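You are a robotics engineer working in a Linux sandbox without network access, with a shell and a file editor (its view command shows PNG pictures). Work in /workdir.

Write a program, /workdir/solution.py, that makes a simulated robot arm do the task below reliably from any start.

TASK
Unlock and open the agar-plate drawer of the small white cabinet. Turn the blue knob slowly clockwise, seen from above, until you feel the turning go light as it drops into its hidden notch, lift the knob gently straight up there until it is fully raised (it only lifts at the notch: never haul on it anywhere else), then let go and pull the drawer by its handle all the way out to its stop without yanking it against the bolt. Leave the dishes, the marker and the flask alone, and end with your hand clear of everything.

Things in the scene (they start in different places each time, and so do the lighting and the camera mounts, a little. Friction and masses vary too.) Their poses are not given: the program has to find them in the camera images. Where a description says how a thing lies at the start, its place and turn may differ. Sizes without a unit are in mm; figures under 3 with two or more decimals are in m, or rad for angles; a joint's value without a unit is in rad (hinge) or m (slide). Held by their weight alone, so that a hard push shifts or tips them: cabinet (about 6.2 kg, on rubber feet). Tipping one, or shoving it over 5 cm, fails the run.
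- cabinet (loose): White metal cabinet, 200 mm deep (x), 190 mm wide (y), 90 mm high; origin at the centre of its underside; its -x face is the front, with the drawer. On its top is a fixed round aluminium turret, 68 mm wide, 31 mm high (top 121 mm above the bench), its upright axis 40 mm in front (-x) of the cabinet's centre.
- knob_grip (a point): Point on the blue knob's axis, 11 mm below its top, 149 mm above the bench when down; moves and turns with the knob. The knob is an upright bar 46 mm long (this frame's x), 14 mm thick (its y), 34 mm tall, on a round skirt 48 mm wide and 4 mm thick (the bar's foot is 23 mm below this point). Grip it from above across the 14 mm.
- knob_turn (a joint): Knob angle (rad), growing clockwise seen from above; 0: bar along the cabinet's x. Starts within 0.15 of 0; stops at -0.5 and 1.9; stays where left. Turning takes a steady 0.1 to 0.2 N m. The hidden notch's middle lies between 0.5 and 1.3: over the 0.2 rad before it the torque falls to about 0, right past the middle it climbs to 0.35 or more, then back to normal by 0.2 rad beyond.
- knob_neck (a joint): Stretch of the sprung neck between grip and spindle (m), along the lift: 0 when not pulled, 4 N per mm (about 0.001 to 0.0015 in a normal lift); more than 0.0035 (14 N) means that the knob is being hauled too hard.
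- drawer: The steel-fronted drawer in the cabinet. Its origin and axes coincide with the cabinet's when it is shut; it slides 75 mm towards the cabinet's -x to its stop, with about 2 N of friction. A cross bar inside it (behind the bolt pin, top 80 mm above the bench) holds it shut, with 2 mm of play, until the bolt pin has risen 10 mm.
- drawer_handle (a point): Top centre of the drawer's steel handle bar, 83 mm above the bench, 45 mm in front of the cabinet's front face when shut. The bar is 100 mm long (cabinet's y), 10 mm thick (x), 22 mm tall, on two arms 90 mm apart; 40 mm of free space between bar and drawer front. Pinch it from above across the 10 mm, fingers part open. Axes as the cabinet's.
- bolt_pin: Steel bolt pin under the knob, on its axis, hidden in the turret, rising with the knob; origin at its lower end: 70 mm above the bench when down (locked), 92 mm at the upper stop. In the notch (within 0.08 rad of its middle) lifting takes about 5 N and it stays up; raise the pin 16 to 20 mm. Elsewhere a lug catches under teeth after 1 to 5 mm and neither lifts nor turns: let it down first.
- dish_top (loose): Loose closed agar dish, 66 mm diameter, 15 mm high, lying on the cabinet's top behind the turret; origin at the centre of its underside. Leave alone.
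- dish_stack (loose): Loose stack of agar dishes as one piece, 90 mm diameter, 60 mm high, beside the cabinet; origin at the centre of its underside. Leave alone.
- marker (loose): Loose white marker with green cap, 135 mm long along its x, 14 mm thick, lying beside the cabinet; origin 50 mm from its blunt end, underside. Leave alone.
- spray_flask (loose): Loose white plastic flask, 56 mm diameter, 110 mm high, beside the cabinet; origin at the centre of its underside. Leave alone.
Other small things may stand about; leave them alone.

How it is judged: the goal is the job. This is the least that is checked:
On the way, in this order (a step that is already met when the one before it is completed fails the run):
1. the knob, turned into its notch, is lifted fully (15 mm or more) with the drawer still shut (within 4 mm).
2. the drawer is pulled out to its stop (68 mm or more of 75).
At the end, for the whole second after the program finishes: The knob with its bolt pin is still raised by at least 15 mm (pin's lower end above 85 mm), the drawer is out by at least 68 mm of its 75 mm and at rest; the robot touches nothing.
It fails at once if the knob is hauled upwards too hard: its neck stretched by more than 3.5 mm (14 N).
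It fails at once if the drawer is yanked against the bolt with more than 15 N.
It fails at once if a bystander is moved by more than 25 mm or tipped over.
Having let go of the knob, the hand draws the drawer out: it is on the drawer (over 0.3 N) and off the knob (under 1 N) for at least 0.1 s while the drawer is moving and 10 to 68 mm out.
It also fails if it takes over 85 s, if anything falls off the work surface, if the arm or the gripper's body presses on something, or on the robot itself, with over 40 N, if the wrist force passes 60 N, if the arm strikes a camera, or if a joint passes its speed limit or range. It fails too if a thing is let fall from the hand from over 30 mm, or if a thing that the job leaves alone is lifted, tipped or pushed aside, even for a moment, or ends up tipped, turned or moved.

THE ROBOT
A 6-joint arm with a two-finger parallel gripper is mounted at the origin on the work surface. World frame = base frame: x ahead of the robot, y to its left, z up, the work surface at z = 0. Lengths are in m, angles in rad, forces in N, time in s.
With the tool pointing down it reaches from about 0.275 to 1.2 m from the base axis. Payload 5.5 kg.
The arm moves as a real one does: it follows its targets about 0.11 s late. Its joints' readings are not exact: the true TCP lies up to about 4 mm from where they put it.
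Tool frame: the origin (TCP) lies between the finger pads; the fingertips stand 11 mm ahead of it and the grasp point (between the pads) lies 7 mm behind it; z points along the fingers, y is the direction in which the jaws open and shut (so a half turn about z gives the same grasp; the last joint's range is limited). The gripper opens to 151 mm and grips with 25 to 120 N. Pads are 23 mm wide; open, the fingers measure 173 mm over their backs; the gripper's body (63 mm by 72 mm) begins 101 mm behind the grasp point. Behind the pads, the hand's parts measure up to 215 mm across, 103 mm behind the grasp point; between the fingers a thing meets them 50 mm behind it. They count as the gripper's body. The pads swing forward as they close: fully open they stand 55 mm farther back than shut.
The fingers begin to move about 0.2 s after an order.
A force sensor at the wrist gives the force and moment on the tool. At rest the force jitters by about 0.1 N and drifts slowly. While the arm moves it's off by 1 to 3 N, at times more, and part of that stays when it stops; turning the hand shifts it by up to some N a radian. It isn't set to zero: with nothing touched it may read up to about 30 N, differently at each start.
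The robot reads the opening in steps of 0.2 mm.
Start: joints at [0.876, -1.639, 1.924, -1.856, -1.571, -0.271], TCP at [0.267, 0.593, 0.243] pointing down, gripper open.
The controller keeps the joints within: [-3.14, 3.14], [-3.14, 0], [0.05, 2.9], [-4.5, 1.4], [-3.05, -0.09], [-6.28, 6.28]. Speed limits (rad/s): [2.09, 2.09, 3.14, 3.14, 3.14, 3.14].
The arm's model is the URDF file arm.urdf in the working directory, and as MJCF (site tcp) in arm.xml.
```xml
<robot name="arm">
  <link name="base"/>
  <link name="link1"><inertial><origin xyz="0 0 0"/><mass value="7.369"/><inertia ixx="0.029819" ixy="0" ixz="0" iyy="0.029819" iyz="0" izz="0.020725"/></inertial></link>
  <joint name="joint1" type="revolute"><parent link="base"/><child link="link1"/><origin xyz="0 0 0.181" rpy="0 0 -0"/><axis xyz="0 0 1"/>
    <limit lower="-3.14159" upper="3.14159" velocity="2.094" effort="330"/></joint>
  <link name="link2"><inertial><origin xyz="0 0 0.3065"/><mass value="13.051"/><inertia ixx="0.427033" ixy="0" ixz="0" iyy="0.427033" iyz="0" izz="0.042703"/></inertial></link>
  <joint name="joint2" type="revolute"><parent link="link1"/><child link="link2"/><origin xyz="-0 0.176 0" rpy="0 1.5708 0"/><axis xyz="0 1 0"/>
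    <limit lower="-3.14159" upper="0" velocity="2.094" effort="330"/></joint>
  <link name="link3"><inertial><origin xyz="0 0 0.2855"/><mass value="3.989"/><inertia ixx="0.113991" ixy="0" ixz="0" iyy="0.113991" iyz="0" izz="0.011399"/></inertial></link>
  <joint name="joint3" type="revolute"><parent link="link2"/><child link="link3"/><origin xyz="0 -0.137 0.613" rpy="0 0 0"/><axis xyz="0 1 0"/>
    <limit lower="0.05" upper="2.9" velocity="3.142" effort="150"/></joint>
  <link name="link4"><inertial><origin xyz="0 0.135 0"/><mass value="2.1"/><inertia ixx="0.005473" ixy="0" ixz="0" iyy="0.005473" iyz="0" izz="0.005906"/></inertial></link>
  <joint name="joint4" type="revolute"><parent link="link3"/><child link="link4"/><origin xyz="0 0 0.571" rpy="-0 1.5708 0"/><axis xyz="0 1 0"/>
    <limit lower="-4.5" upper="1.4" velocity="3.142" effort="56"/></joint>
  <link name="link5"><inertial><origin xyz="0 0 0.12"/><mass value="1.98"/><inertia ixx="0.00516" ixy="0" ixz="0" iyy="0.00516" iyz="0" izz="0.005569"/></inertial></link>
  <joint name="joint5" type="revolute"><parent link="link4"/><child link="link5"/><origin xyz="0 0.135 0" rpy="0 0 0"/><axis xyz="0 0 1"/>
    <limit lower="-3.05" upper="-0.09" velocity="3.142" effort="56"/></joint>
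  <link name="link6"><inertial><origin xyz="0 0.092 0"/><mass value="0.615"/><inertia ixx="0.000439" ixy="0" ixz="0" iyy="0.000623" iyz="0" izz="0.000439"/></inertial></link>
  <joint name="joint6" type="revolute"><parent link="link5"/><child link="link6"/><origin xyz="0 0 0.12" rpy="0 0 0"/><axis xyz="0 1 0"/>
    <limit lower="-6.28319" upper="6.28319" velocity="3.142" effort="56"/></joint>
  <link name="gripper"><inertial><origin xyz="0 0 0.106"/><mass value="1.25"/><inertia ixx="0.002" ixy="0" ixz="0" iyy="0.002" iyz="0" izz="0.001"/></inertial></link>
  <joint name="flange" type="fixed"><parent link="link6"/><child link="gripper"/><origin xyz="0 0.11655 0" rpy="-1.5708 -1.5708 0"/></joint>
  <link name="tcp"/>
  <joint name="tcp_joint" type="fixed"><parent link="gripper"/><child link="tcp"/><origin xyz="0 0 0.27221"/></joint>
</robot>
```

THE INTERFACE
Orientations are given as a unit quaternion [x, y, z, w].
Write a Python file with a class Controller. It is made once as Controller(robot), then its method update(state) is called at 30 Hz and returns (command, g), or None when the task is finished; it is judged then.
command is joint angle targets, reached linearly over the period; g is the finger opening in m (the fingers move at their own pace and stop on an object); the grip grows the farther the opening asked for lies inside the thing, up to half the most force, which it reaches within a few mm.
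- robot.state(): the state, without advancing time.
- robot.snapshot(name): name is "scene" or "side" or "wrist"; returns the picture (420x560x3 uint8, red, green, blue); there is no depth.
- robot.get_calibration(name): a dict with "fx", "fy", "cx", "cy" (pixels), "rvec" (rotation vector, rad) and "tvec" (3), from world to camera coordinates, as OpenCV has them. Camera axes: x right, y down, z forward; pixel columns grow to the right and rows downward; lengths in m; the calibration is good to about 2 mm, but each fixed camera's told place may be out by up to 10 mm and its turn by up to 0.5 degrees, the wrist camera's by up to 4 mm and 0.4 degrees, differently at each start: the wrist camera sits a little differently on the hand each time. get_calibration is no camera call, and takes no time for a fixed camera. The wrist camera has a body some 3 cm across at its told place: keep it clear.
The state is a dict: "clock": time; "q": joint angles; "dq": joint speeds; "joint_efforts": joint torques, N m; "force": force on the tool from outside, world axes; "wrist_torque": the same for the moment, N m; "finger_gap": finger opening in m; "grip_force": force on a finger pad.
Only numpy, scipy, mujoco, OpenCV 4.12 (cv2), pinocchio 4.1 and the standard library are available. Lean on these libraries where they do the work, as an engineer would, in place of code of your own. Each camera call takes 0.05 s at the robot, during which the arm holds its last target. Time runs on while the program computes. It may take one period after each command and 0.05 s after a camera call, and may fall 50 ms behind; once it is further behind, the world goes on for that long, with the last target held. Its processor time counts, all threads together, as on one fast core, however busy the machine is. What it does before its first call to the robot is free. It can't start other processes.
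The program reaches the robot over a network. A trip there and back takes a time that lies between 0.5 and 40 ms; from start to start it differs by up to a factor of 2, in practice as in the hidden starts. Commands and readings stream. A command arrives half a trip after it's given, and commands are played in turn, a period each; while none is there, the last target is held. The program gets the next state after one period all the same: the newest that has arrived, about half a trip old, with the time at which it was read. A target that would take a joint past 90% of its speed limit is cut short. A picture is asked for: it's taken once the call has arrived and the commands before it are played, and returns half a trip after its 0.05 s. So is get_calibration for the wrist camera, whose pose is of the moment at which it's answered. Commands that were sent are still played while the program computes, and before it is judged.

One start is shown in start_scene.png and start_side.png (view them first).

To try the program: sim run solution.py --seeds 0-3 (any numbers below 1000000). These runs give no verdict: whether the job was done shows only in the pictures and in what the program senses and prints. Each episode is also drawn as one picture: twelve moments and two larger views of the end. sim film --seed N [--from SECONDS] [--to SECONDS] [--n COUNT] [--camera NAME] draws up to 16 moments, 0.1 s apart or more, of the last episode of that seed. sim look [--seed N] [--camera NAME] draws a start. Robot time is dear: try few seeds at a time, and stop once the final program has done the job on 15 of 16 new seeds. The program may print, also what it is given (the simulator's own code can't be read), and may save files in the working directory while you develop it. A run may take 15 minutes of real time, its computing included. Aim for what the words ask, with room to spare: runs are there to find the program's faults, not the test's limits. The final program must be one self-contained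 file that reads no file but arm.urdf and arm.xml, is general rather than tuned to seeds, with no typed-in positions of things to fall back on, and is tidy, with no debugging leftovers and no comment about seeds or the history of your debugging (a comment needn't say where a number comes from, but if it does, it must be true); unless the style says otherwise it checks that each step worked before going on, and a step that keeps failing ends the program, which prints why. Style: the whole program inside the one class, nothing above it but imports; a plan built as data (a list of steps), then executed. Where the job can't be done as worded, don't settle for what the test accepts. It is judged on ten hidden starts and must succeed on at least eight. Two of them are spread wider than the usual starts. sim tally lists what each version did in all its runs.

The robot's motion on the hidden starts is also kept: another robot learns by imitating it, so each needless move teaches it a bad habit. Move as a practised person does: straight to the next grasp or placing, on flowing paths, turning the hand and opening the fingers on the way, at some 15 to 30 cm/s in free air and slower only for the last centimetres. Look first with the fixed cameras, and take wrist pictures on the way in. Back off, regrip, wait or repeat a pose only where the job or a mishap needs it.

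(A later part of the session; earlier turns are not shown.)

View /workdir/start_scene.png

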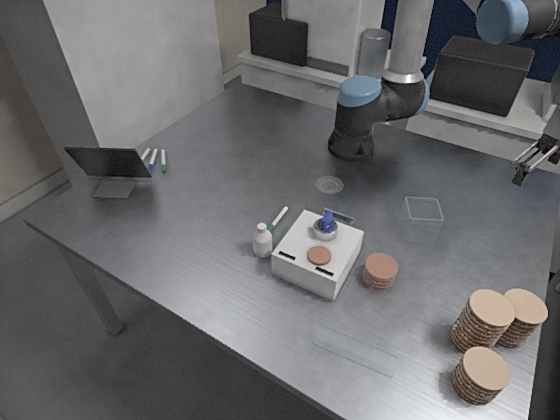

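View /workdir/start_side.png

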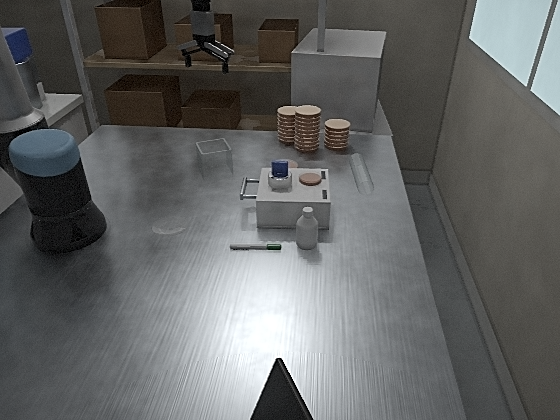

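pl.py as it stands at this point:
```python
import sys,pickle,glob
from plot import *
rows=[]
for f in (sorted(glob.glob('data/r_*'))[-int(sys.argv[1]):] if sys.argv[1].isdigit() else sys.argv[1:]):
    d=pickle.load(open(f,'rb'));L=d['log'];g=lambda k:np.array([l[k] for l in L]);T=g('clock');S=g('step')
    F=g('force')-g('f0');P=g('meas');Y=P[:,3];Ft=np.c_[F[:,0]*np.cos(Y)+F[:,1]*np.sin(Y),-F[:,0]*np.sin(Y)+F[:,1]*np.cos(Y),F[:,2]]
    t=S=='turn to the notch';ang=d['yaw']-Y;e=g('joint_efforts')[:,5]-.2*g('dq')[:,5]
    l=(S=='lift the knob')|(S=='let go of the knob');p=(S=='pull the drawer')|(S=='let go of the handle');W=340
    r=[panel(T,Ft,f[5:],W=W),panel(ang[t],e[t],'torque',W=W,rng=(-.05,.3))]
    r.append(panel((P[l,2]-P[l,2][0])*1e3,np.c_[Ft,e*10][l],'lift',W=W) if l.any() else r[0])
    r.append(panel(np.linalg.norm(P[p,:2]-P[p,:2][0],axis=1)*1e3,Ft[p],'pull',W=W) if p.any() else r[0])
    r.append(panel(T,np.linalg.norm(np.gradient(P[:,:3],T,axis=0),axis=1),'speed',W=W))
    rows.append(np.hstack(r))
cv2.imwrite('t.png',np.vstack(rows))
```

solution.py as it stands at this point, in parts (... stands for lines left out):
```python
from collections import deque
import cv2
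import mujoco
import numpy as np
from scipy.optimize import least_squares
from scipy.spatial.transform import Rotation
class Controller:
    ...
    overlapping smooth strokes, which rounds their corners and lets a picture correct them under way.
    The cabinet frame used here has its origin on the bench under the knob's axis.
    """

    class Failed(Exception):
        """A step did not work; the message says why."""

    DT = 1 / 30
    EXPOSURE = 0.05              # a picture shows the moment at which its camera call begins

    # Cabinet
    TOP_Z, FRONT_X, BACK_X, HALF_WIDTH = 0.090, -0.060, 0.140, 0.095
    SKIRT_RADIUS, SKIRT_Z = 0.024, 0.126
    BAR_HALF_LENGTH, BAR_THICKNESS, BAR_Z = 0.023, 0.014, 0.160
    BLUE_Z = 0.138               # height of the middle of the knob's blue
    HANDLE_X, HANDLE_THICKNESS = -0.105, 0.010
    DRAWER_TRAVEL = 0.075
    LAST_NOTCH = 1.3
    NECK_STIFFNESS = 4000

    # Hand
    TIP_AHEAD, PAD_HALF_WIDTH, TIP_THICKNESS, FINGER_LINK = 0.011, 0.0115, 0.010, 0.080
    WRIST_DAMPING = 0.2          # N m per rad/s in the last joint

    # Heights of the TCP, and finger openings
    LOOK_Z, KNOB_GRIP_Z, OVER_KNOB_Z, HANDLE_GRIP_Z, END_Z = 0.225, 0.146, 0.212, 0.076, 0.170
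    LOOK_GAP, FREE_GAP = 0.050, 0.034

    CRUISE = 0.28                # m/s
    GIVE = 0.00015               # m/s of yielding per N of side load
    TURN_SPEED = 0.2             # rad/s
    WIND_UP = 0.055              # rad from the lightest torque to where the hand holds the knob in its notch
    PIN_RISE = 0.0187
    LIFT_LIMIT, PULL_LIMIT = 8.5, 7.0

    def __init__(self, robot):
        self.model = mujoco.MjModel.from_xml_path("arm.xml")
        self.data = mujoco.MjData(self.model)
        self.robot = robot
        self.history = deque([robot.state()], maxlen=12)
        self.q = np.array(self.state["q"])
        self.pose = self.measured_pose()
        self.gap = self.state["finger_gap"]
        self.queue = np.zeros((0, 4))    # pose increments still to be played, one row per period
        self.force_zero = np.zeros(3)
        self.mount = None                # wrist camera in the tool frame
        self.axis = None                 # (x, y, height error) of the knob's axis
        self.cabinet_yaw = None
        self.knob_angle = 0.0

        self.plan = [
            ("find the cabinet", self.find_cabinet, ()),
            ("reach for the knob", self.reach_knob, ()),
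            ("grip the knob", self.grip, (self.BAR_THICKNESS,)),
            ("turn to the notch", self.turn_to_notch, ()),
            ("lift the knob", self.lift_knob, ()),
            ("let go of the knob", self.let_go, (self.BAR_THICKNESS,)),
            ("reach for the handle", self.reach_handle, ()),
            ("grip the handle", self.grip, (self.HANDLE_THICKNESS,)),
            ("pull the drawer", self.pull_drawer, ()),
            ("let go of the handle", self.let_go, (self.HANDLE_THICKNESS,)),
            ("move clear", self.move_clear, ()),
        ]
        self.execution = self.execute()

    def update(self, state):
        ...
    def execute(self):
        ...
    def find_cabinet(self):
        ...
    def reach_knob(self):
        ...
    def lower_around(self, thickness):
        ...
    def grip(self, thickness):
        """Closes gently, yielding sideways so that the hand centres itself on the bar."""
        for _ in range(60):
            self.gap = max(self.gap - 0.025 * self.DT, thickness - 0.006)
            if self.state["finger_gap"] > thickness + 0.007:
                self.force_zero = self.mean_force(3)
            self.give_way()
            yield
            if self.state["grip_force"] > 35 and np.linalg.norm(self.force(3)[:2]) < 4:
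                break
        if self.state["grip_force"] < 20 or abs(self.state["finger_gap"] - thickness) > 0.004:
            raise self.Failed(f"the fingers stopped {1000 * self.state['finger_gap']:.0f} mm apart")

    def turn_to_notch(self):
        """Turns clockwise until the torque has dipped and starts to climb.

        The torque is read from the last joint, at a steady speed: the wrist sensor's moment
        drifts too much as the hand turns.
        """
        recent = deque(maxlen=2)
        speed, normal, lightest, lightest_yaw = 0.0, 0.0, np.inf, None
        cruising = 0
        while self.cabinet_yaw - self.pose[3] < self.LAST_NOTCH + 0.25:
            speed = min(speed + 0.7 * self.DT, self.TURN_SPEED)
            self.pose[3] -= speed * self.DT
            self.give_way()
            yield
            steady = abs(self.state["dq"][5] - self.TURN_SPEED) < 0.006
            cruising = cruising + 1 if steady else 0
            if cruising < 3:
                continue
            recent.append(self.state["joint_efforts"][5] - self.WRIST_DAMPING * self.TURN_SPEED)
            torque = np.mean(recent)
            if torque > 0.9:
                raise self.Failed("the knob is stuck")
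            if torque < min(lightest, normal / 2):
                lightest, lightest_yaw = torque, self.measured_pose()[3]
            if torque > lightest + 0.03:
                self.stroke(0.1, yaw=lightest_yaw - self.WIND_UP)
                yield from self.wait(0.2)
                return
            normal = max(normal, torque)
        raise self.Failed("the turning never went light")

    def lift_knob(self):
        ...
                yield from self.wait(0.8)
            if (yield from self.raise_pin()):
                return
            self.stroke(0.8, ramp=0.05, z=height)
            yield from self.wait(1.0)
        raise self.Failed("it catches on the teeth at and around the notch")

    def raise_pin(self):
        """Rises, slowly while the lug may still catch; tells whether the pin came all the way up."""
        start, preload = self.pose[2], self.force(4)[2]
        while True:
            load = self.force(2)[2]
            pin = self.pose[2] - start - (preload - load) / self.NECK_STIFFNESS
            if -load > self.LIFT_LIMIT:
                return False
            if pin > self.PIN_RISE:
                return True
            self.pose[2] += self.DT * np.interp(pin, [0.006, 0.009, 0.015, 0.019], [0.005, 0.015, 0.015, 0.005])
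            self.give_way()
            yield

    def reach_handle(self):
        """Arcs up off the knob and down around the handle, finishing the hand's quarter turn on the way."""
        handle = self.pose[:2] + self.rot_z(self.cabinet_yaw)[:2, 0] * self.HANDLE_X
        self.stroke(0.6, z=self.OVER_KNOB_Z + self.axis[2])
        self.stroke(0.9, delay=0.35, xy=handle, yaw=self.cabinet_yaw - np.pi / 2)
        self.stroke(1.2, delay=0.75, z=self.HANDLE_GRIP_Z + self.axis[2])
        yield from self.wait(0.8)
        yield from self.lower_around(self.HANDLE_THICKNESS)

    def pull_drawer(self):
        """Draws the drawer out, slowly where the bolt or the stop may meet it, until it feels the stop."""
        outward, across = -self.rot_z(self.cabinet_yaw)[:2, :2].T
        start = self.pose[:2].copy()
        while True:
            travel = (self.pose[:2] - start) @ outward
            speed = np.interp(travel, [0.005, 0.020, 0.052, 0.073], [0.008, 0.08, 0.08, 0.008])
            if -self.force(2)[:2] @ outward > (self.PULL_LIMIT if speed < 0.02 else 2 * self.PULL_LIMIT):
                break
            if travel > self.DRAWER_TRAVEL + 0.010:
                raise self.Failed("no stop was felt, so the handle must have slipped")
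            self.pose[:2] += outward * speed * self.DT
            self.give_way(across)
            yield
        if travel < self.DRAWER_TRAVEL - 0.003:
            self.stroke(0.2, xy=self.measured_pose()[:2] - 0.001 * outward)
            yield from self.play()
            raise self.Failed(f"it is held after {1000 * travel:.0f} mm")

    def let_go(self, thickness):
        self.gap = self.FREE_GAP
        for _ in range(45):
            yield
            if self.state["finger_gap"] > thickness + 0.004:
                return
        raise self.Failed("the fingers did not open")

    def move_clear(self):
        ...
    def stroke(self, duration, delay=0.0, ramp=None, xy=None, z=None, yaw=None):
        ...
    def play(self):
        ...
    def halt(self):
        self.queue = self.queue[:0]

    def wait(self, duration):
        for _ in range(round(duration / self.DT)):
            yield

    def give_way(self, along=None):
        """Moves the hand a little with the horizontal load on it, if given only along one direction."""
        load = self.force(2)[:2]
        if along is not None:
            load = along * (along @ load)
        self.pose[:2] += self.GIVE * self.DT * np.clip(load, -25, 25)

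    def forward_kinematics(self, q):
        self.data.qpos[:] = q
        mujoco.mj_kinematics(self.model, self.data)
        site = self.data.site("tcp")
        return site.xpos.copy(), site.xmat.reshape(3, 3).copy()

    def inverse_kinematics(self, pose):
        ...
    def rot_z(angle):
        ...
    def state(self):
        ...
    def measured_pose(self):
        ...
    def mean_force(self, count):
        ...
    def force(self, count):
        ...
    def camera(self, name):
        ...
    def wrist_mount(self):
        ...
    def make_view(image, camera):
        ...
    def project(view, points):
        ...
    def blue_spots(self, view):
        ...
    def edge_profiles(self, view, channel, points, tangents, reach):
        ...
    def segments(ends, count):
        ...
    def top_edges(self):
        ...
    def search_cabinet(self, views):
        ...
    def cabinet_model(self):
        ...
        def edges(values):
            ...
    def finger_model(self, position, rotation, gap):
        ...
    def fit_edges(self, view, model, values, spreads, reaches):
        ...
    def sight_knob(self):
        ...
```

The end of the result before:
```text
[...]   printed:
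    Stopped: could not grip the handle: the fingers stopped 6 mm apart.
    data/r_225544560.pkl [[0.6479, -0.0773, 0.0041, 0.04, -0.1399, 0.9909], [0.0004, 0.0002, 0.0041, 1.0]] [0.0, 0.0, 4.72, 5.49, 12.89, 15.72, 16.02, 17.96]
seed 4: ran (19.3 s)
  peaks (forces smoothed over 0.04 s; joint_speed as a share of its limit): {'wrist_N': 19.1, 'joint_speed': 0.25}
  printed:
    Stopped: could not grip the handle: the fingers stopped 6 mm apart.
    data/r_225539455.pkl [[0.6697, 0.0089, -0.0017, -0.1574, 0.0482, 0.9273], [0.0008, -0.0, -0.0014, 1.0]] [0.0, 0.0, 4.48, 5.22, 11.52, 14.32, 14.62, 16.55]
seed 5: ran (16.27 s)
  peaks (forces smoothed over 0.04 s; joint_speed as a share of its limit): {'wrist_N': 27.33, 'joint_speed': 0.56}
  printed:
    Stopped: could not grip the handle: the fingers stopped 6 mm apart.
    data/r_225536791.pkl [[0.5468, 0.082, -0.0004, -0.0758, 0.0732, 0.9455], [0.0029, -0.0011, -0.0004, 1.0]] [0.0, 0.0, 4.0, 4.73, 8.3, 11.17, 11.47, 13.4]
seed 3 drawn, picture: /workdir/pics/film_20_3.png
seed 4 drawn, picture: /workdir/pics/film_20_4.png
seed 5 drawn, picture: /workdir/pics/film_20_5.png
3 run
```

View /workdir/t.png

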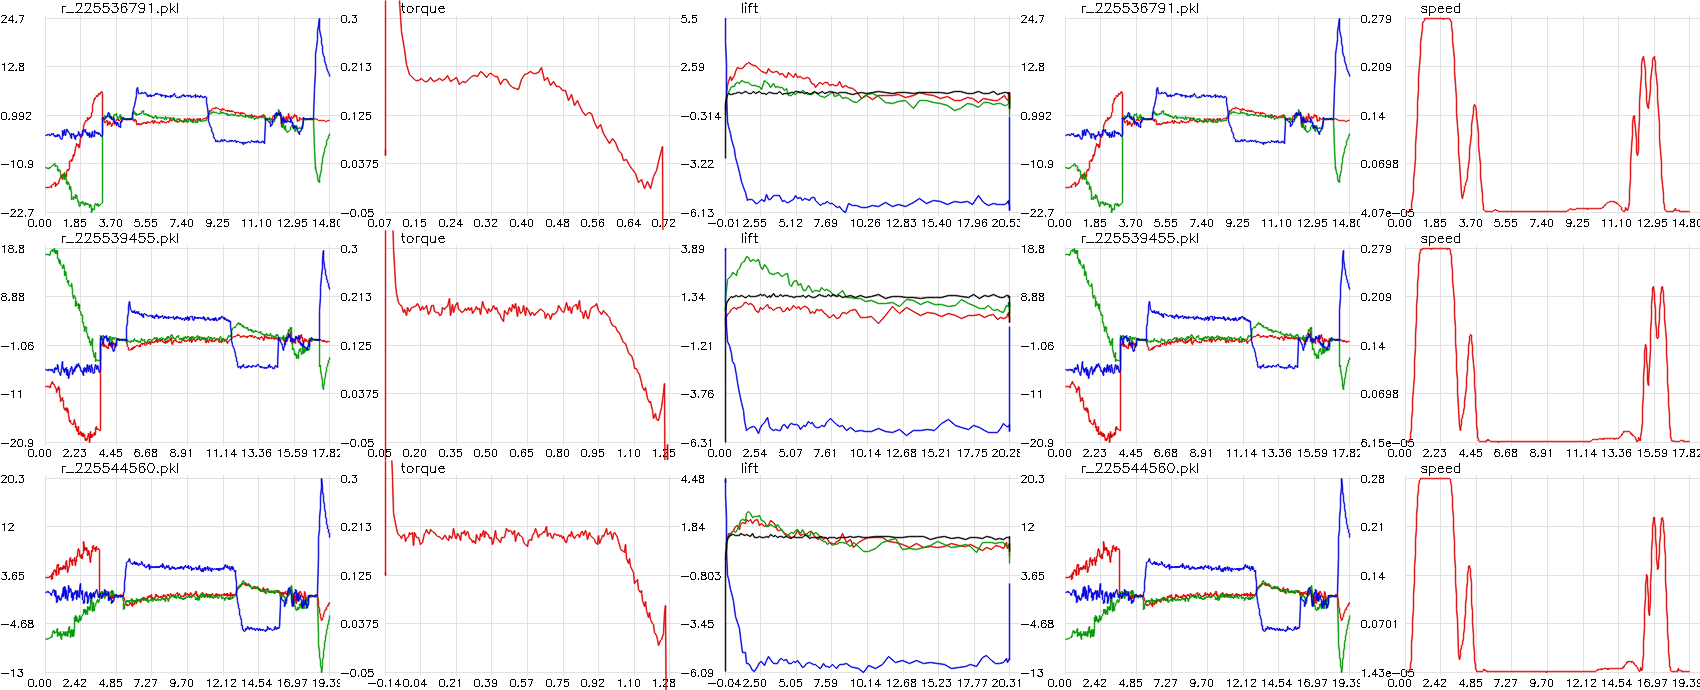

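```bash
cd /workdir; sim film --seed 5 --from 12.4 --to 15 --n 6 --camera side; cat > p3.py <<'E'
import pickle,glob,numpy as np,cv2
np.set_printoptions(precision=2,suppress=True,legacy='1.25',linewidth=200)
fs=sorted(glob.glob('data/r_*'))[-3:]
d=pickle.load(open(fs[0],'rb'))
for l in [l for l in d['log'] if l['step']=='grip the handle'][8:40]:print(round(l['clock'],2),round(l['g']*1e3,1),round(l['finger_gap']*1e3,1),round(l['grip_force'],1),l['force']-l['f0'],(l['meas']-l['pose'])[:3]*1e3)
ims=[pickle.load(open(f,'rb'))['end'] for f in fs]
cv2.imwrite('t.png',np.vstack([np.hstack([cv2.resize(e[0][1][90:340,150:430],None,fx=2,fy=2) for e in ims]),np.hstack([cv2.resize(e[1][1][100:280,180:380],(560,504)) for e in ims])])[...,::-1])
E
python p3.py
```

View /workdir/t.png

```text
picture: /workdir/pics/part_0_5.png
13.67 12.5 18.9 0.0 [ 0.09 -0.01  0.01] [-0.03  0.   -0.03]
13.7 11.7 18.0 0.0 [ 0.09  0.11 -0.06] [-0.03  0.01 -0.02]
13.73 10.8 17.1 0.0 [-0.12 -0.08  0.14] [ 0.03 -0.01  0.02]
13.77 10.0 16.4 0.0 [-0.05 -0.05 -0.12] [0.   0.01 0.  ]
13.8 9.2 15.5 0.0 [-0.    0.03  0.03] [-0.01  0.01  0.01]
13.83 8.3 14.6 0.0 [0.02 0.02 0.1 ] [-0.01 -0.02 -0.01]
13.87 7.5 13.9 0.0 [ 0.14  0.04 -0.03] [-0.01  0.   -0.  ]
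13.9 6.7 13.0 0.0 [ 0.05  0.09 -0.06] [-0.01  0.01 -0.02]
13.93 5.8 12.1 0.0 [ 0.16 -0.03  0.05] [ 0. -0.  0.]
13.97 5.0 11.4 0.0 [0.01 0.02 0.18] [-0.03 -0.   -0.01]
14.0 4.2 10.5 3.7 [-7.22  0.54  7.52] [-0.06 -0.02 -0.02]
14.03 4.0 9.8 5.9 [-11.96   0.81  11.78] [-0.23  0.01 -0.09]
14.07 4.0 9.1 14.6 [-11.88   0.7   15.71] [-0.29 -0.   -0.07]
14.1 4.0 8.7 23.7 [-12.97   1.15  17.59] [-0.22  0.01 -0.02]
14.13 4.0 8.0 32.5 [-13.78   1.19  19.36] [-0.1  -0.01  0.09]
14.17 4.0 7.5 41.1 [-14.59   1.3   21.32] [-0.08  0.01  0.12]
14.2 4.0 6.8 49.3 [-15.08   1.41  22.86] [ 0.03 -0.02  0.21]
14.23 4.0 6.4 57.4 [-15.53   1.62  24.71] [ 0.11 -0.02  0.29]
14.27 4.0 6.2 60.4 [-14.55   1.38  21.94] [ 0.18 -0.04  0.35]
14.3 4.0 5.9 60.4 [-13.31   1.32  20.58] [ 0.22 -0.04  0.36]
14.33 4.0 5.9 60.5 [-12.23   1.33  19.67] [ 0.24 -0.03  0.37]
14.37 4.0 5.9 60.5 [-11.4    1.15  18.47] [ 0.29 -0.06  0.41]
14.4 4.0 5.9 60.5 [-10.3    1.19  17.73] [ 0.32 -0.06  0.41]
14.43 4.0 5.9 60.5 [-9.55  1.08 16.5 ] [ 0.34 -0.05  0.42]
14.47 4.0 5.9 60.6 [-8.65  0.92 15.66] [ 0.37 -0.06  0.42]
14.5 4.0 5.9 60.6 [-7.96  0.99 15.  ] [ 0.41 -0.07  0.45]
14.53 4.0 5.9 60.6 [-7.38  0.93 14.35] [ 0.4  -0.06  0.44]
14.57 4.0 5.9 60.6 [-6.6   1.02 13.53] [ 0.41 -0.05  0.44]
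14.6 4.0 5.9 60.6 [-6.1   0.98 12.91] [ 0.45 -0.07  0.47]
14.63 4.0 5.9 60.6 [-5.35  0.9  12.54] [ 0.49 -0.09  0.48]
14.67 4.0 5.9 60.7 [-4.91  0.73 11.95] [ 0.5  -0.06  0.5 ]
14.7 4.0 5.9 60.7 [-4.53  0.73 11.37] [ 0.49 -0.09  0.46]
```

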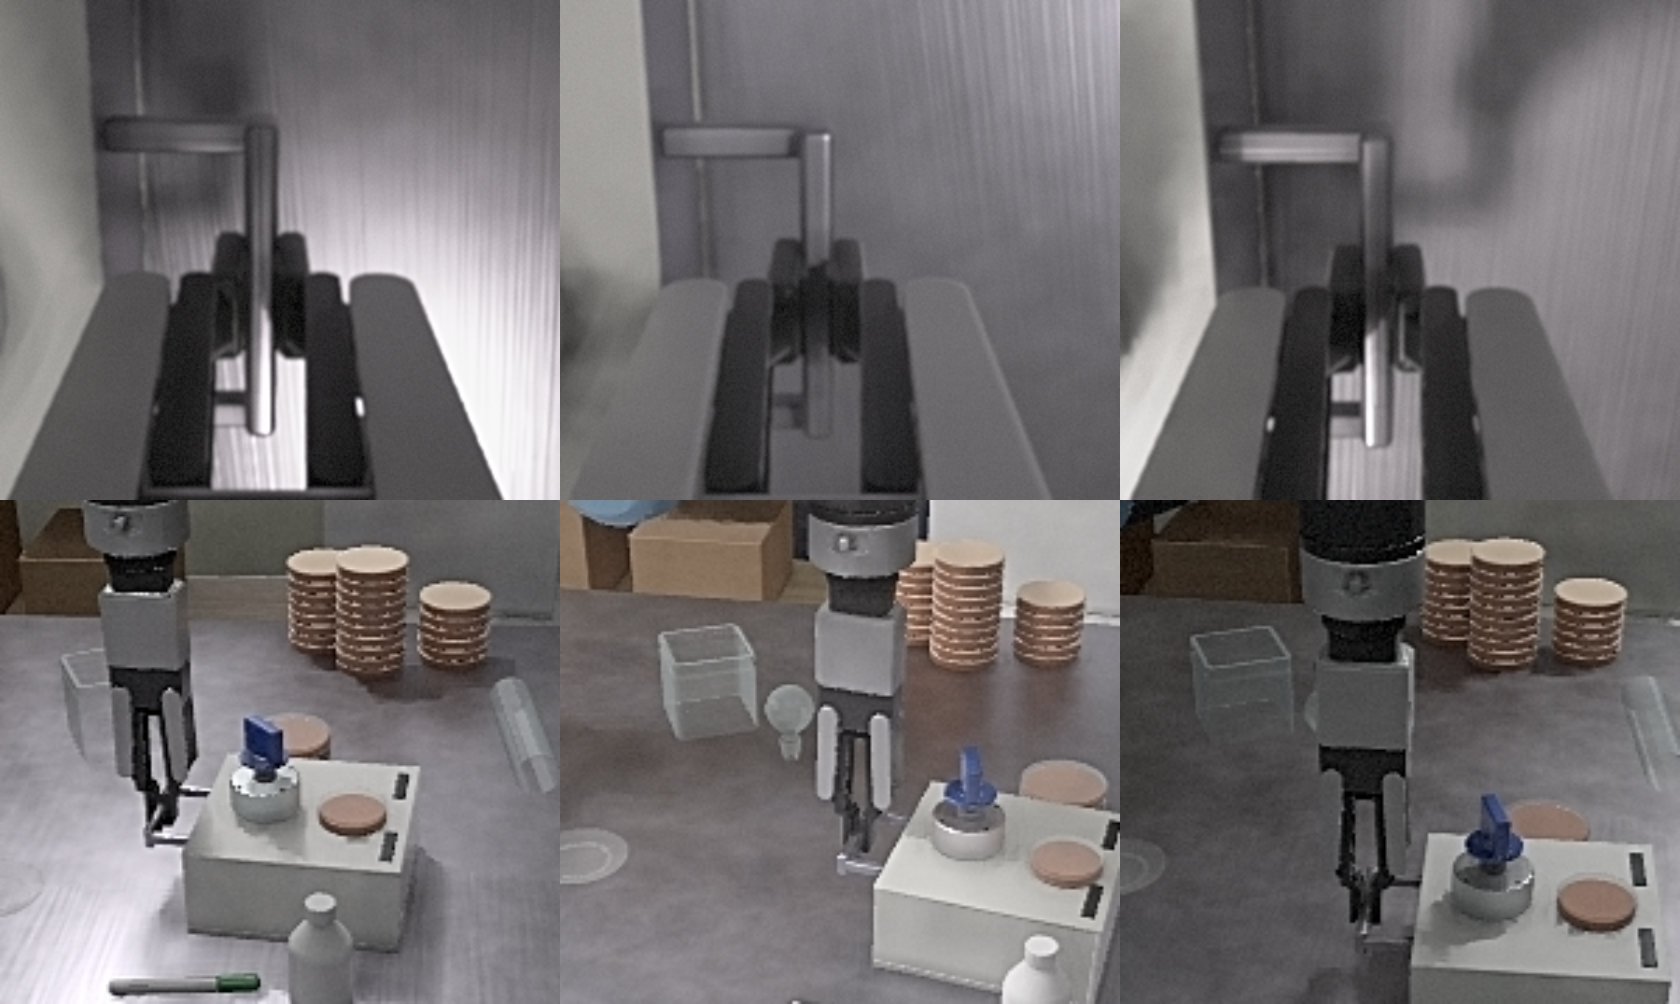

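```bash
cd /workdir; cat > ed.py <<'E'
s=open('solution.py').read()
def rep(a,b):
    global s
    assert s.count(a)==1,a
    s=s.replace(a,b)
def block(a,b,new):
    global s
    s=s[:s.index(a)]+new+s[s.index(b):]
rep('self.grip, (self.BAR_THICKNESS,)','self.grip, (self.BAR_THICKNESS, self.FIRM_SQUEEZE)')
rep('self.grip, (self.HANDLE_THICKNESS,)','self.grip, (self.HANDLE_THICKNESS, self.LIGHT_SQUEEZE)')
rep('''0.050, 0.034
''','''0.050, 0.034
    FIRM_SQUEEZE, LIGHT_SQUEEZE = 0.006, 0.0025
''')
block('    def grip','    def turn_to_notch','''    def grip(self, thickness, squeeze):
        """Closes gently, yielding so that the hand centres itself on the bar."""
        for _ in range(60):
            self.gap = max(self.gap - 0.025 * self.DT, thickness - squeeze)
            if self.state["finger_gap"] > thickness + 0.006:
                self.force_zero = self.mean_force(3)
            self.give_way()
            yield
            closed = self.history[-3]["finger_gap"] - self.state["finger_gap"] < 0.0003
            if closed and self.state["grip_force"] > 12 and np.linalg.norm(self.force(2)) < 6:
                break
        if self.state["grip_force"] < 12 or not -squeeze < self.state["finger_gap"] - thickness < 0.002:
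            raise self.Failed(f"the fingers stopped {1000 * self.state['finger_gap']:.0f} mm apart")

''')
block('    def give_way','    def forward_kinematics','''    def give_way(self, held=np.zeros(3)):
        """Moves the hand a little with the load on it, except along the unit vector `held`."""
        load = np.clip(self.force(2), -25, 25)
        self.pose[:3] += self.GIVE * self.DT * (load - held * (held @ load))

''')
rep('''self.DT
            self.give_way()
            yield
            steady''','''self.DT
            self.give_way(held=self.UP)
            yield
            steady''')
block('    def raise_pin','    def reach_handle','''    def raise_pin(self):
        """Rises, slowly while the lug may still catch; tells whether the pin came all the way up."""
        start = self.pose[2]
        while (rise := self.pose[2] - start) < self.LIFT:
            if -self.force(2)[2] > self.LIFT_LIMIT:
                return False
            self.pose[2] += self.DT * np.interp(rise, [0.008, 0.011, 0.017, 0.021], [0.005, 0.015, 0.015, 0.005])
            self.give_way(held=self.UP)
            yield
        return True

''')
rep('''    PIN_RISE = 0.0187
''','''    LIFT = 0.0208                # 18.5 mm for the pin; the rest goes into the neck and the arm's flex
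''')
rep('''    NECK_STIFFNESS = 4000
''','')
rep('''    DT = 1 / 30
''','''    DT = 1 / 30
    UP = np.array([0.0, 0.0, 1.0])
''')
rep('''* self.HANDLE_X
''','''* (self.HANDLE_X - self.HANDLE_LEAD)
''')
rep('''    FIRM_SQUEEZE,''','''    HANDLE_LEAD = 0.001          # aiming outward, the closing fingers ease the drawer out instead of ramming it shut
    FIRM_SQUEEZE,''')
block('    def pull_drawer','    def let_go','''    def pull_drawer(self):
        """Draws the drawer out, slowly where the bolt or the stop may meet it, until it feels the stop."""
        outward = -self.rot_z(self.cabinet_yaw)[:, 0]
        shut = self.pose[:3] - outward * self.HANDLE_LEAD
        while True:
            travel = (self.pose[:3] - shut) @ outward
            speed = np.interp(travel, [0.003, 0.016, 0.056, 0.074], [0.006, 0.08, 0.08, 0.005])
            if -self.force(2) @ outward > (self.PULL_LIMIT if speed < 0.02 else 2 * self.PULL_LIMIT):
                break
            if travel > self.DRAWER_TRAVEL + 0.010:
                raise self.Failed("no stop was felt, so the handle must have slipped")
            self.pose[:3] += outward * speed * self.DT
            self.give_way(held=outward)
            yield
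        self.pose[:3] += outward * ((self.measured_pose() - self.pose)[:3] @ outward)
        if travel < self.DRAWER_TRAVEL - 0.003:
            yield
            raise self.Failed(f"it is held after {1000 * travel:.0f} mm")

''')
open('solution.py','w').write(s)
E
python ed.py; cat solution.py wrap.txt > dev.py; sim run dev.py --seeds 5-7; python pl.py 3
```

View /workdir/t.png

```text
seed 5: ran (19.57 s)
  peaks (forces smoothed over 0.04 s; joint_speed as a share of its limit): {'wrist_N': 13.97, 'joint_speed': 0.55}
  printed:
    Done: the knob is raised and the drawer is out at its stop.
    data/r_225632104.pkl [[0.5468, 0.082, -0.0004, -0.0758, 0.0732, 0.9455], [0.0029, -0.0011, -0.0004, 1.0]] [0.0, 0.0, 4.0, 4.87, 8.43, 11.17, 11.47, 13.4, 14.2, 16.8, 17.1]
seed 6: ran (20.06 s)
  peaks (forces smoothed over 0.04 s; joint_speed as a share of its limit): {'wrist_N': 12.7, 'joint_speed': 0.61}
  printed:
    Done: the knob is raised and the drawer is out at its stop.
    data/r_225633995.pkl [[0.6591, -0.1351, 0.0042, -0.0421, 0.0296, 0.9818], [0.0003, -0.001, 0.0048, 1.0]] [0.0, 0.0, 4.9, 5.8, 8.93, 11.67, 11.97, 13.9, 14.77, 17.23, 17.53]
seed 7: ran (19.97 s)
  peaks (forces smoothed over 0.04 s; joint_speed as a share of its limit): {'wrist_N': 15.42, 'joint_speed': 0.64}
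  printed:
    Done: the knob is raised and the drawer is out at its stop.
    data/r_225633686.pkl [[0.6579, 0.1002, 0.0032, -0.0984, -0.0709, 0.9091], [-0.0003, 0.0013, 0.0019, 0.9375]] [0.0, 0.0, 4.16, 5.09, 8.89, 11.62, 11.93, 13.86, 14.66, 17.16, 17.46]
seed 5 drawn, picture: /workdir/pics/film_23_5.png
seed 6 drawn, picture: /workdir/pics/film_23_6.png
seed 7 drawn, picture: /workdir/pics/film_23_7.png
3 run
```

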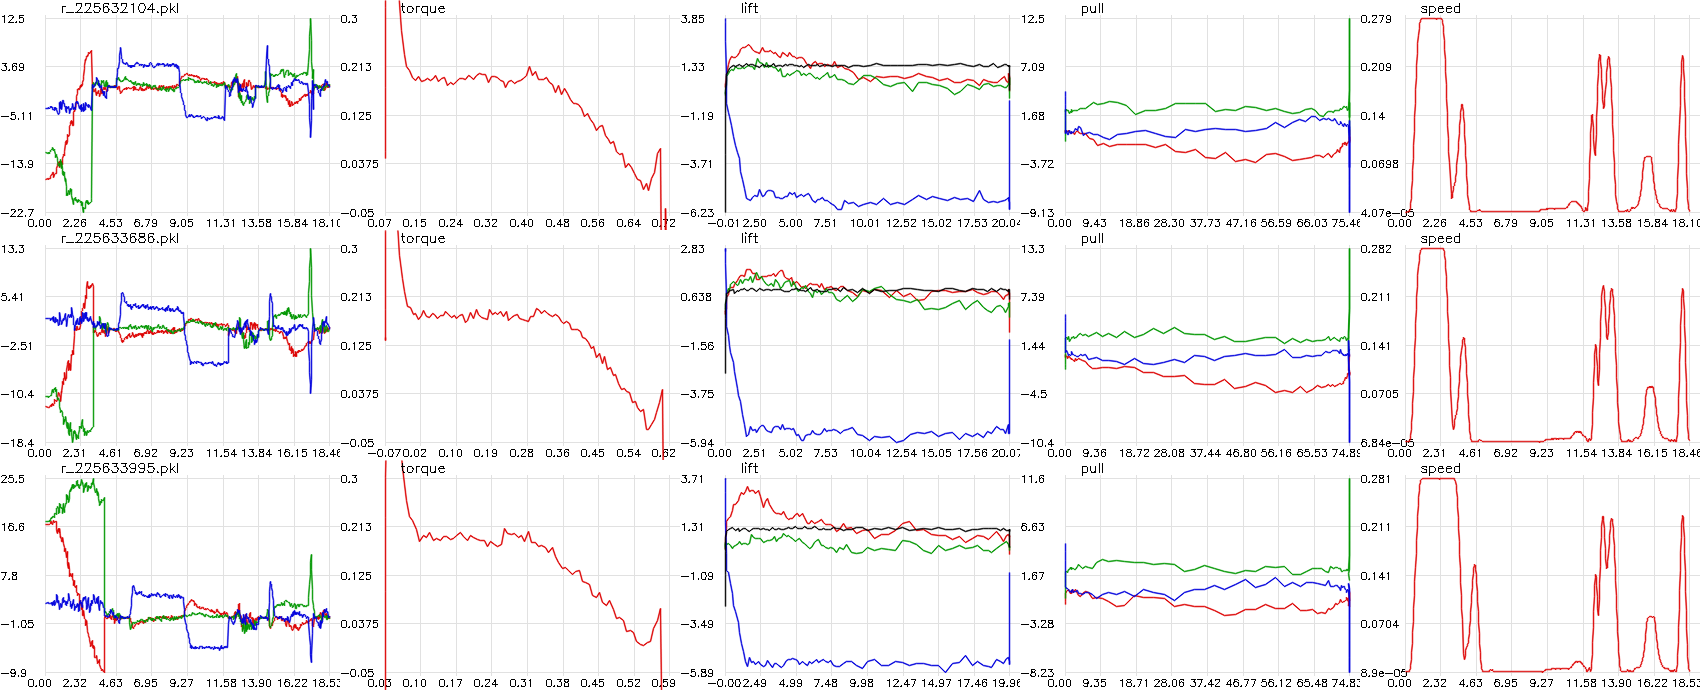

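View /workdir/pics/film_23_6.png

```bash
cd /workdir; sim film --seed 6 --from 11.7 --to 14 --n 12 --camera side
```

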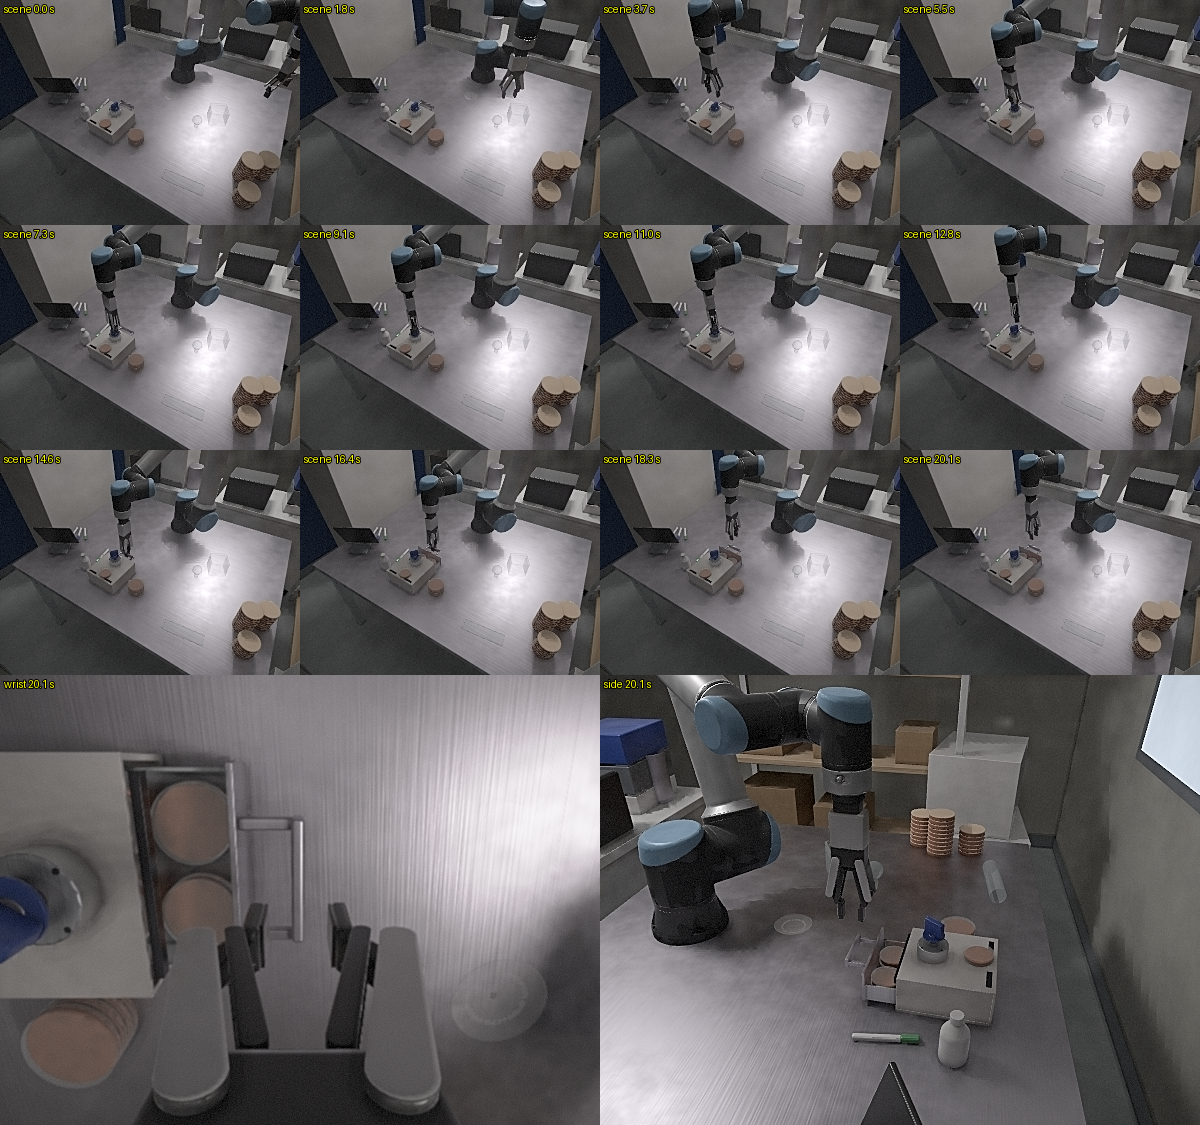

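```text
picture: /workdir/pics/part_1_6.png
```

View /workdir/pics/part_1_6.png

```bash
cd /workdir; cat > p4.py <<'E'
import pickle,glob,numpy as np,cv2
np.set_printoptions(precision=1,suppress=True,legacy='1.25',linewidth=200)
d=pickle.load(open(sorted(glob.glob('data/r_*'))[-1],'rb'))
for l in [l for l in d['log'] if l['step'] in('let go of the knob','reach for the handle')][::2]:
    print(round(l['clock'],2),round(l['finger_gap']*1e3,1),(l['meas'][:3]-d['axis'])*1e3,round(d['yaw']-l['meas'][3],2),l['force']-l['f0'])
for l in [l for l in d['log'] if l['step'] in('pull the drawer','let go of the handle','move clear')][-55:-15]:
    print(l['step'],round(l['clock'],2),round(l['finger_gap']*1e3,1),round(l['grip_force']),(l['meas'][:3]-d['axis'])*1e3,l['force']-l['f0'])
E
python p4.py
```

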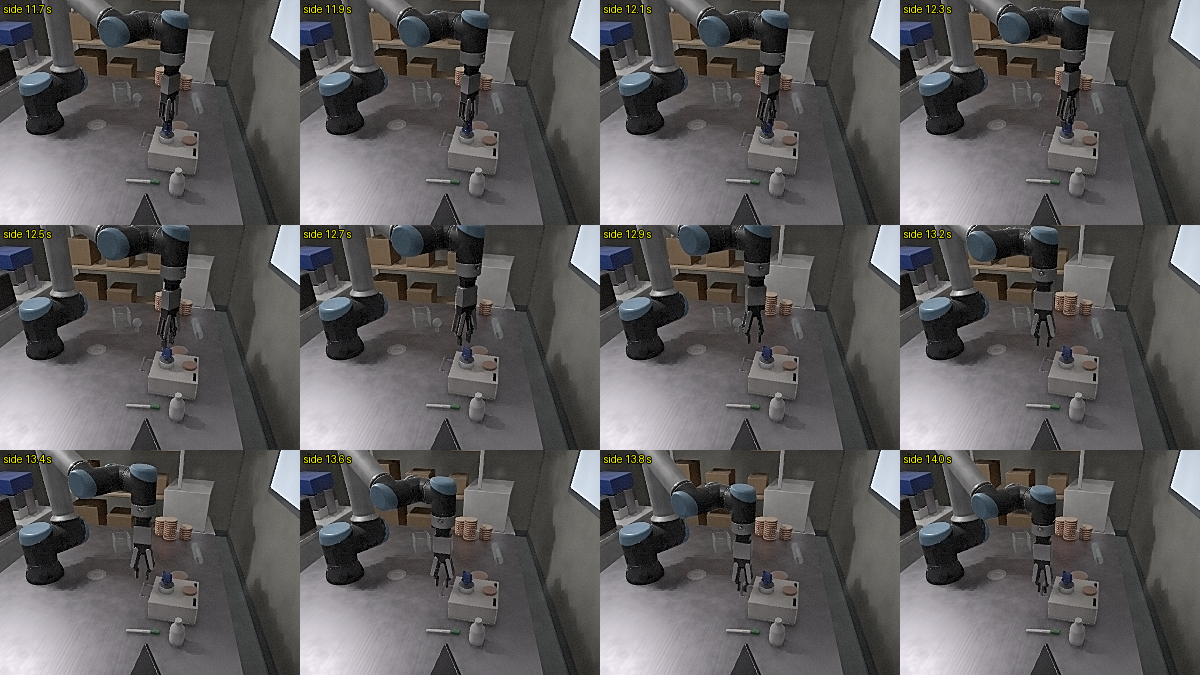

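```text
11.67 11.2 [  0.1  -0.2 165.5] 0.59 [ 1.  -0.4 -5.3]
11.73 11.2 [  0.1  -0.2 166. ] 0.59 [ 0.7  0.1 -5.5]
11.8 11.2 [  0.1  -0.2 166.3] 0.59 [ 1.  -0.2 -5.2]
11.87 11.2 [  0.1  -0.2 166.4] 0.59 [ 0.9 -0.2 -5.5]
11.93 15.0 [  0.1  -0.2 166.5] 0.59 [-0.   0.1 -1. ]
12.0 25.5 [  0.3  -0.4 166.8] 0.59 [-0.1 -0.1  0.2]
12.07 33.7 [  0.4  -0.4 166.9] 0.59 [-0.1  0.1  0. ]
12.13 34.0 [  0.3  -0.4 167.2] 0.59 [ 0.2 -0.  -0.5]
12.2 34.0 [  0.2  -0.3 168.9] 0.59 [ 0.1 -0.1 -0.9]
12.27 34.0 [  0.1  -0.3 173.2] 0.59 [-0.  -0.3 -1.2]
12.33 34.0 [  0.1  -0.3 180.5] 0.59 [ 0.9 -0.2 -0.9]
12.4 34.0 [  0.3  -0.4 189.6] 0.59 [0.1 0.2 0.7]
12.47 34.0 [  0.3  -0.5 198.7] 0.6 [1.2 0.2 0.5]
12.53 34.0 [ -0.9  -0.5 205.9] 0.61 [0.8 0.1 1.4]
12.6 34.0 [ -4.4  -0.4 210.1] 0.64 [ 1.9 -1.3  1. ]
12.67 34.0 [-11.3  -0.1 211.6] 0.7 [ 0.7 -0.8  0.7]
12.73 34.0 [-21.4   0.4 212. ] 0.8 [-0.2 -0.8 -0.1]
12.8 34.0 [-34.4   0.9 212. ] 0.92 [-1.9  0.7 -0.7]
12.87 34.0 [-49.2   1.5 212. ] 1.05 [-3.3  0.7 -0.2]
12.93 34.0 [-64.2   2.2 211.3] 1.19 [-1.2  0.6  0.7]
13.0 34.0 [-77.9   2.8 209.3] 1.32 [-2.8 -0.7 -0.5]
13.07 34.0 [-89.2   3.2 205.3] 1.42 [-1.1 -0.7 -0.3]
13.13 34.0 [-97.3   3.6 199. ] 1.5 [-0.8  1.2  0.4]
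13.2 34.0 [-102.1    3.8  190.1] 1.54 [-2.1  1.3 -0.1]
13.27 34.0 [-104.2    3.8  178.9] 1.56 [-2.1  0.  -0.9]
13.33 34.0 [-104.9    3.9  165.7] 1.57 [-1.  -1.  -0.7]
13.4 34.0 [-105.2    3.9  151.2] 1.57 [-1.3  0.1 -1.2]
13.47 34.0 [-105.3    3.9  136.3] 1.57 [-1.8  0.  -1. ]
13.53 34.0 [-105.4    4.   121.9] 1.57 [-1.5  1.1 -2.2]
13.6 34.0 [-105.5    4.1  108.8] 1.57 [-1.3  1.4 -2.1]
13.67 34.0 [-105.6    4.1   97.6] 1.57 [-0.7  0.1 -2.1]
13.73 30.1 [-105.7    4.2   88.8] 1.57 [-0.7  0.2 -2.1]
13.8 20.7 [-105.7    4.2   82.6] 1.57 [-0.9  0.1 -1.2]
13.87 20.1 [-105.8    4.2   78.7] 1.57 [-0.6 -0.2 -1.3]
pull the drawer 16.73 8.2 27 [-177.3    7.4   76.4] [2.4 1.  0.4]
pull the drawer 16.77 8.2 27 [-177.6    7.4   76.4] [2.4 0.7 0.1]
pull the drawer 16.8 8.2 27 [-177.8    7.5   76.4] [2.1 1.  0.6]
pull the drawer 16.83 8.2 27 [-178.1    7.5   76.4] [2.1 1.1 0.4]
pull the drawer 16.87 8.2 27 [-178.2    7.5   76.4] [2.2 0.9 0.5]
pull the drawer 16.9 8.2 27 [-178.4    7.5   76.4] [2.2 0.9 0.5]
pull the drawer 16.93 8.2 27 [-178.6    7.5   76.4] [2.2 1.  0.4]
pull the drawer 16.97 8.2 27 [-178.8    7.5   76.4] [2.1 0.8 0.2]
pull the drawer 17.0 8.2 27 [-178.9    7.5   76.4] [2.2 0.8 0.1]
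pull the drawer 17.03 8.2 27 [-179.1    7.5   76.4] [ 2.2  0.5 -0.1]
pull the drawer 17.07 8.2 27 [-179.3    7.6   76.4] [2.3 0.7 0.2]
pull the drawer 17.1 8.2 27 [-179.4    7.6   76.4] [2.2 0.8 0.2]
pull the drawer 17.13 8.2 27 [-179.6    7.5   76.4] [2.2 0.9 0.1]
pull the drawer 17.17 8.2 27 [-179.8    7.6   76.4] [ 3.7  0.8 -0.8]
pull the drawer 17.2 8.2 27 [-179.8    7.6   76.5] [ 6.2  0.3 -3.2]
let go of the handle 17.23 8.2 26 [-179.9    7.6   76.5] [ 8.   0.1 -5. ]
let go of the handle 17.27 8.2 26 [-179.9    7.6   76.5] [10.1 -0.2 -6.8]
let go of the handle 17.3 8.2 26 [-180.     7.6   76.5] [11.6 -0.4 -8.2]
let go of the handle 17.33 8.2 26 [-179.9    7.6   76.5] [ 8.8 -0.1 -6.7]
let go of the handle 17.37 8.2 27 [-179.8    7.6   76.5] [ 5.2  0.5 -2.9]
let go of the handle 17.4 8.2 27 [-179.8    7.6   76.5] [ 3.3  1.2 -0.7]
let go of the handle 17.43 8.2 27 [-179.7    7.6   76.4] [2.3 1.5 0.3]
let go of the handle 17.47 8.2 27 [-179.7    7.6   76.4] [1.8 1.4 0.8]
let go of the handle 17.5 12.1 0 [-179.8    7.6   76.3] [ 1.1 -0.1 -0.1]
move clear 17.53 17.3 0 [-179.9    7.6   76.3] [ 0.3  0.2 -0. ]
move clear 17.57 22.6 0 [-179.9    7.6   76.3] [0.3 0.1 0.1]
move clear 17.6 27.8 0 [-179.9    7.6   76.3] [ 0.  -0.1  0.1]
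move clear 17.63 32.8 0 [-179.9    7.6   76.3] [ 0.1 -0.  -0. ]
move clear 17.67 34.0 0 [-179.9    7.6   76.3] [ 0.2  0.  -0.5]
move clear 17.7 34.0 0 [-180.     7.6   76.5] [ 0.3  0.1 -0.9]
move clear 17.73 34.0 0 [-180.     7.7   77.1] [ 0.2 -0.1 -0.9]
move clear 17.77 34.0 0 [-180.1    7.7   78.1] [ 0.4  0.4 -0.8]
move clear 17.8 34.0 0 [-180.1    7.7   79.9] [ 0.5 -0.3 -1.5]
move clear 17.83 34.0 0 [-180.2    7.8   82.4] [ 0.2  0.1 -1.6]
move clear 17.87 34.0 0 [-180.2    7.8   85.9] [ 0.6 -0.2 -1.7]
move clear 17.9 34.0 0 [-180.3    7.8   90.4] [ 0.1 -1.  -0.6]
move clear 17.93 34.0 0 [-180.2    7.8   95.7] [ 0.  -0.9 -1.9]
move clear 17.97 34.0 0 [-180.2    7.8  101.9] [-0.2 -0.6 -0.7]
move clear 18.0 34.0 0 [-180.1    7.7  108.8] [-0.6 -0.3 -1.1]
move clear 18.03 34.0 0 [-180.     7.7  116.1] [ 0.4  0.4 -0.7]
```

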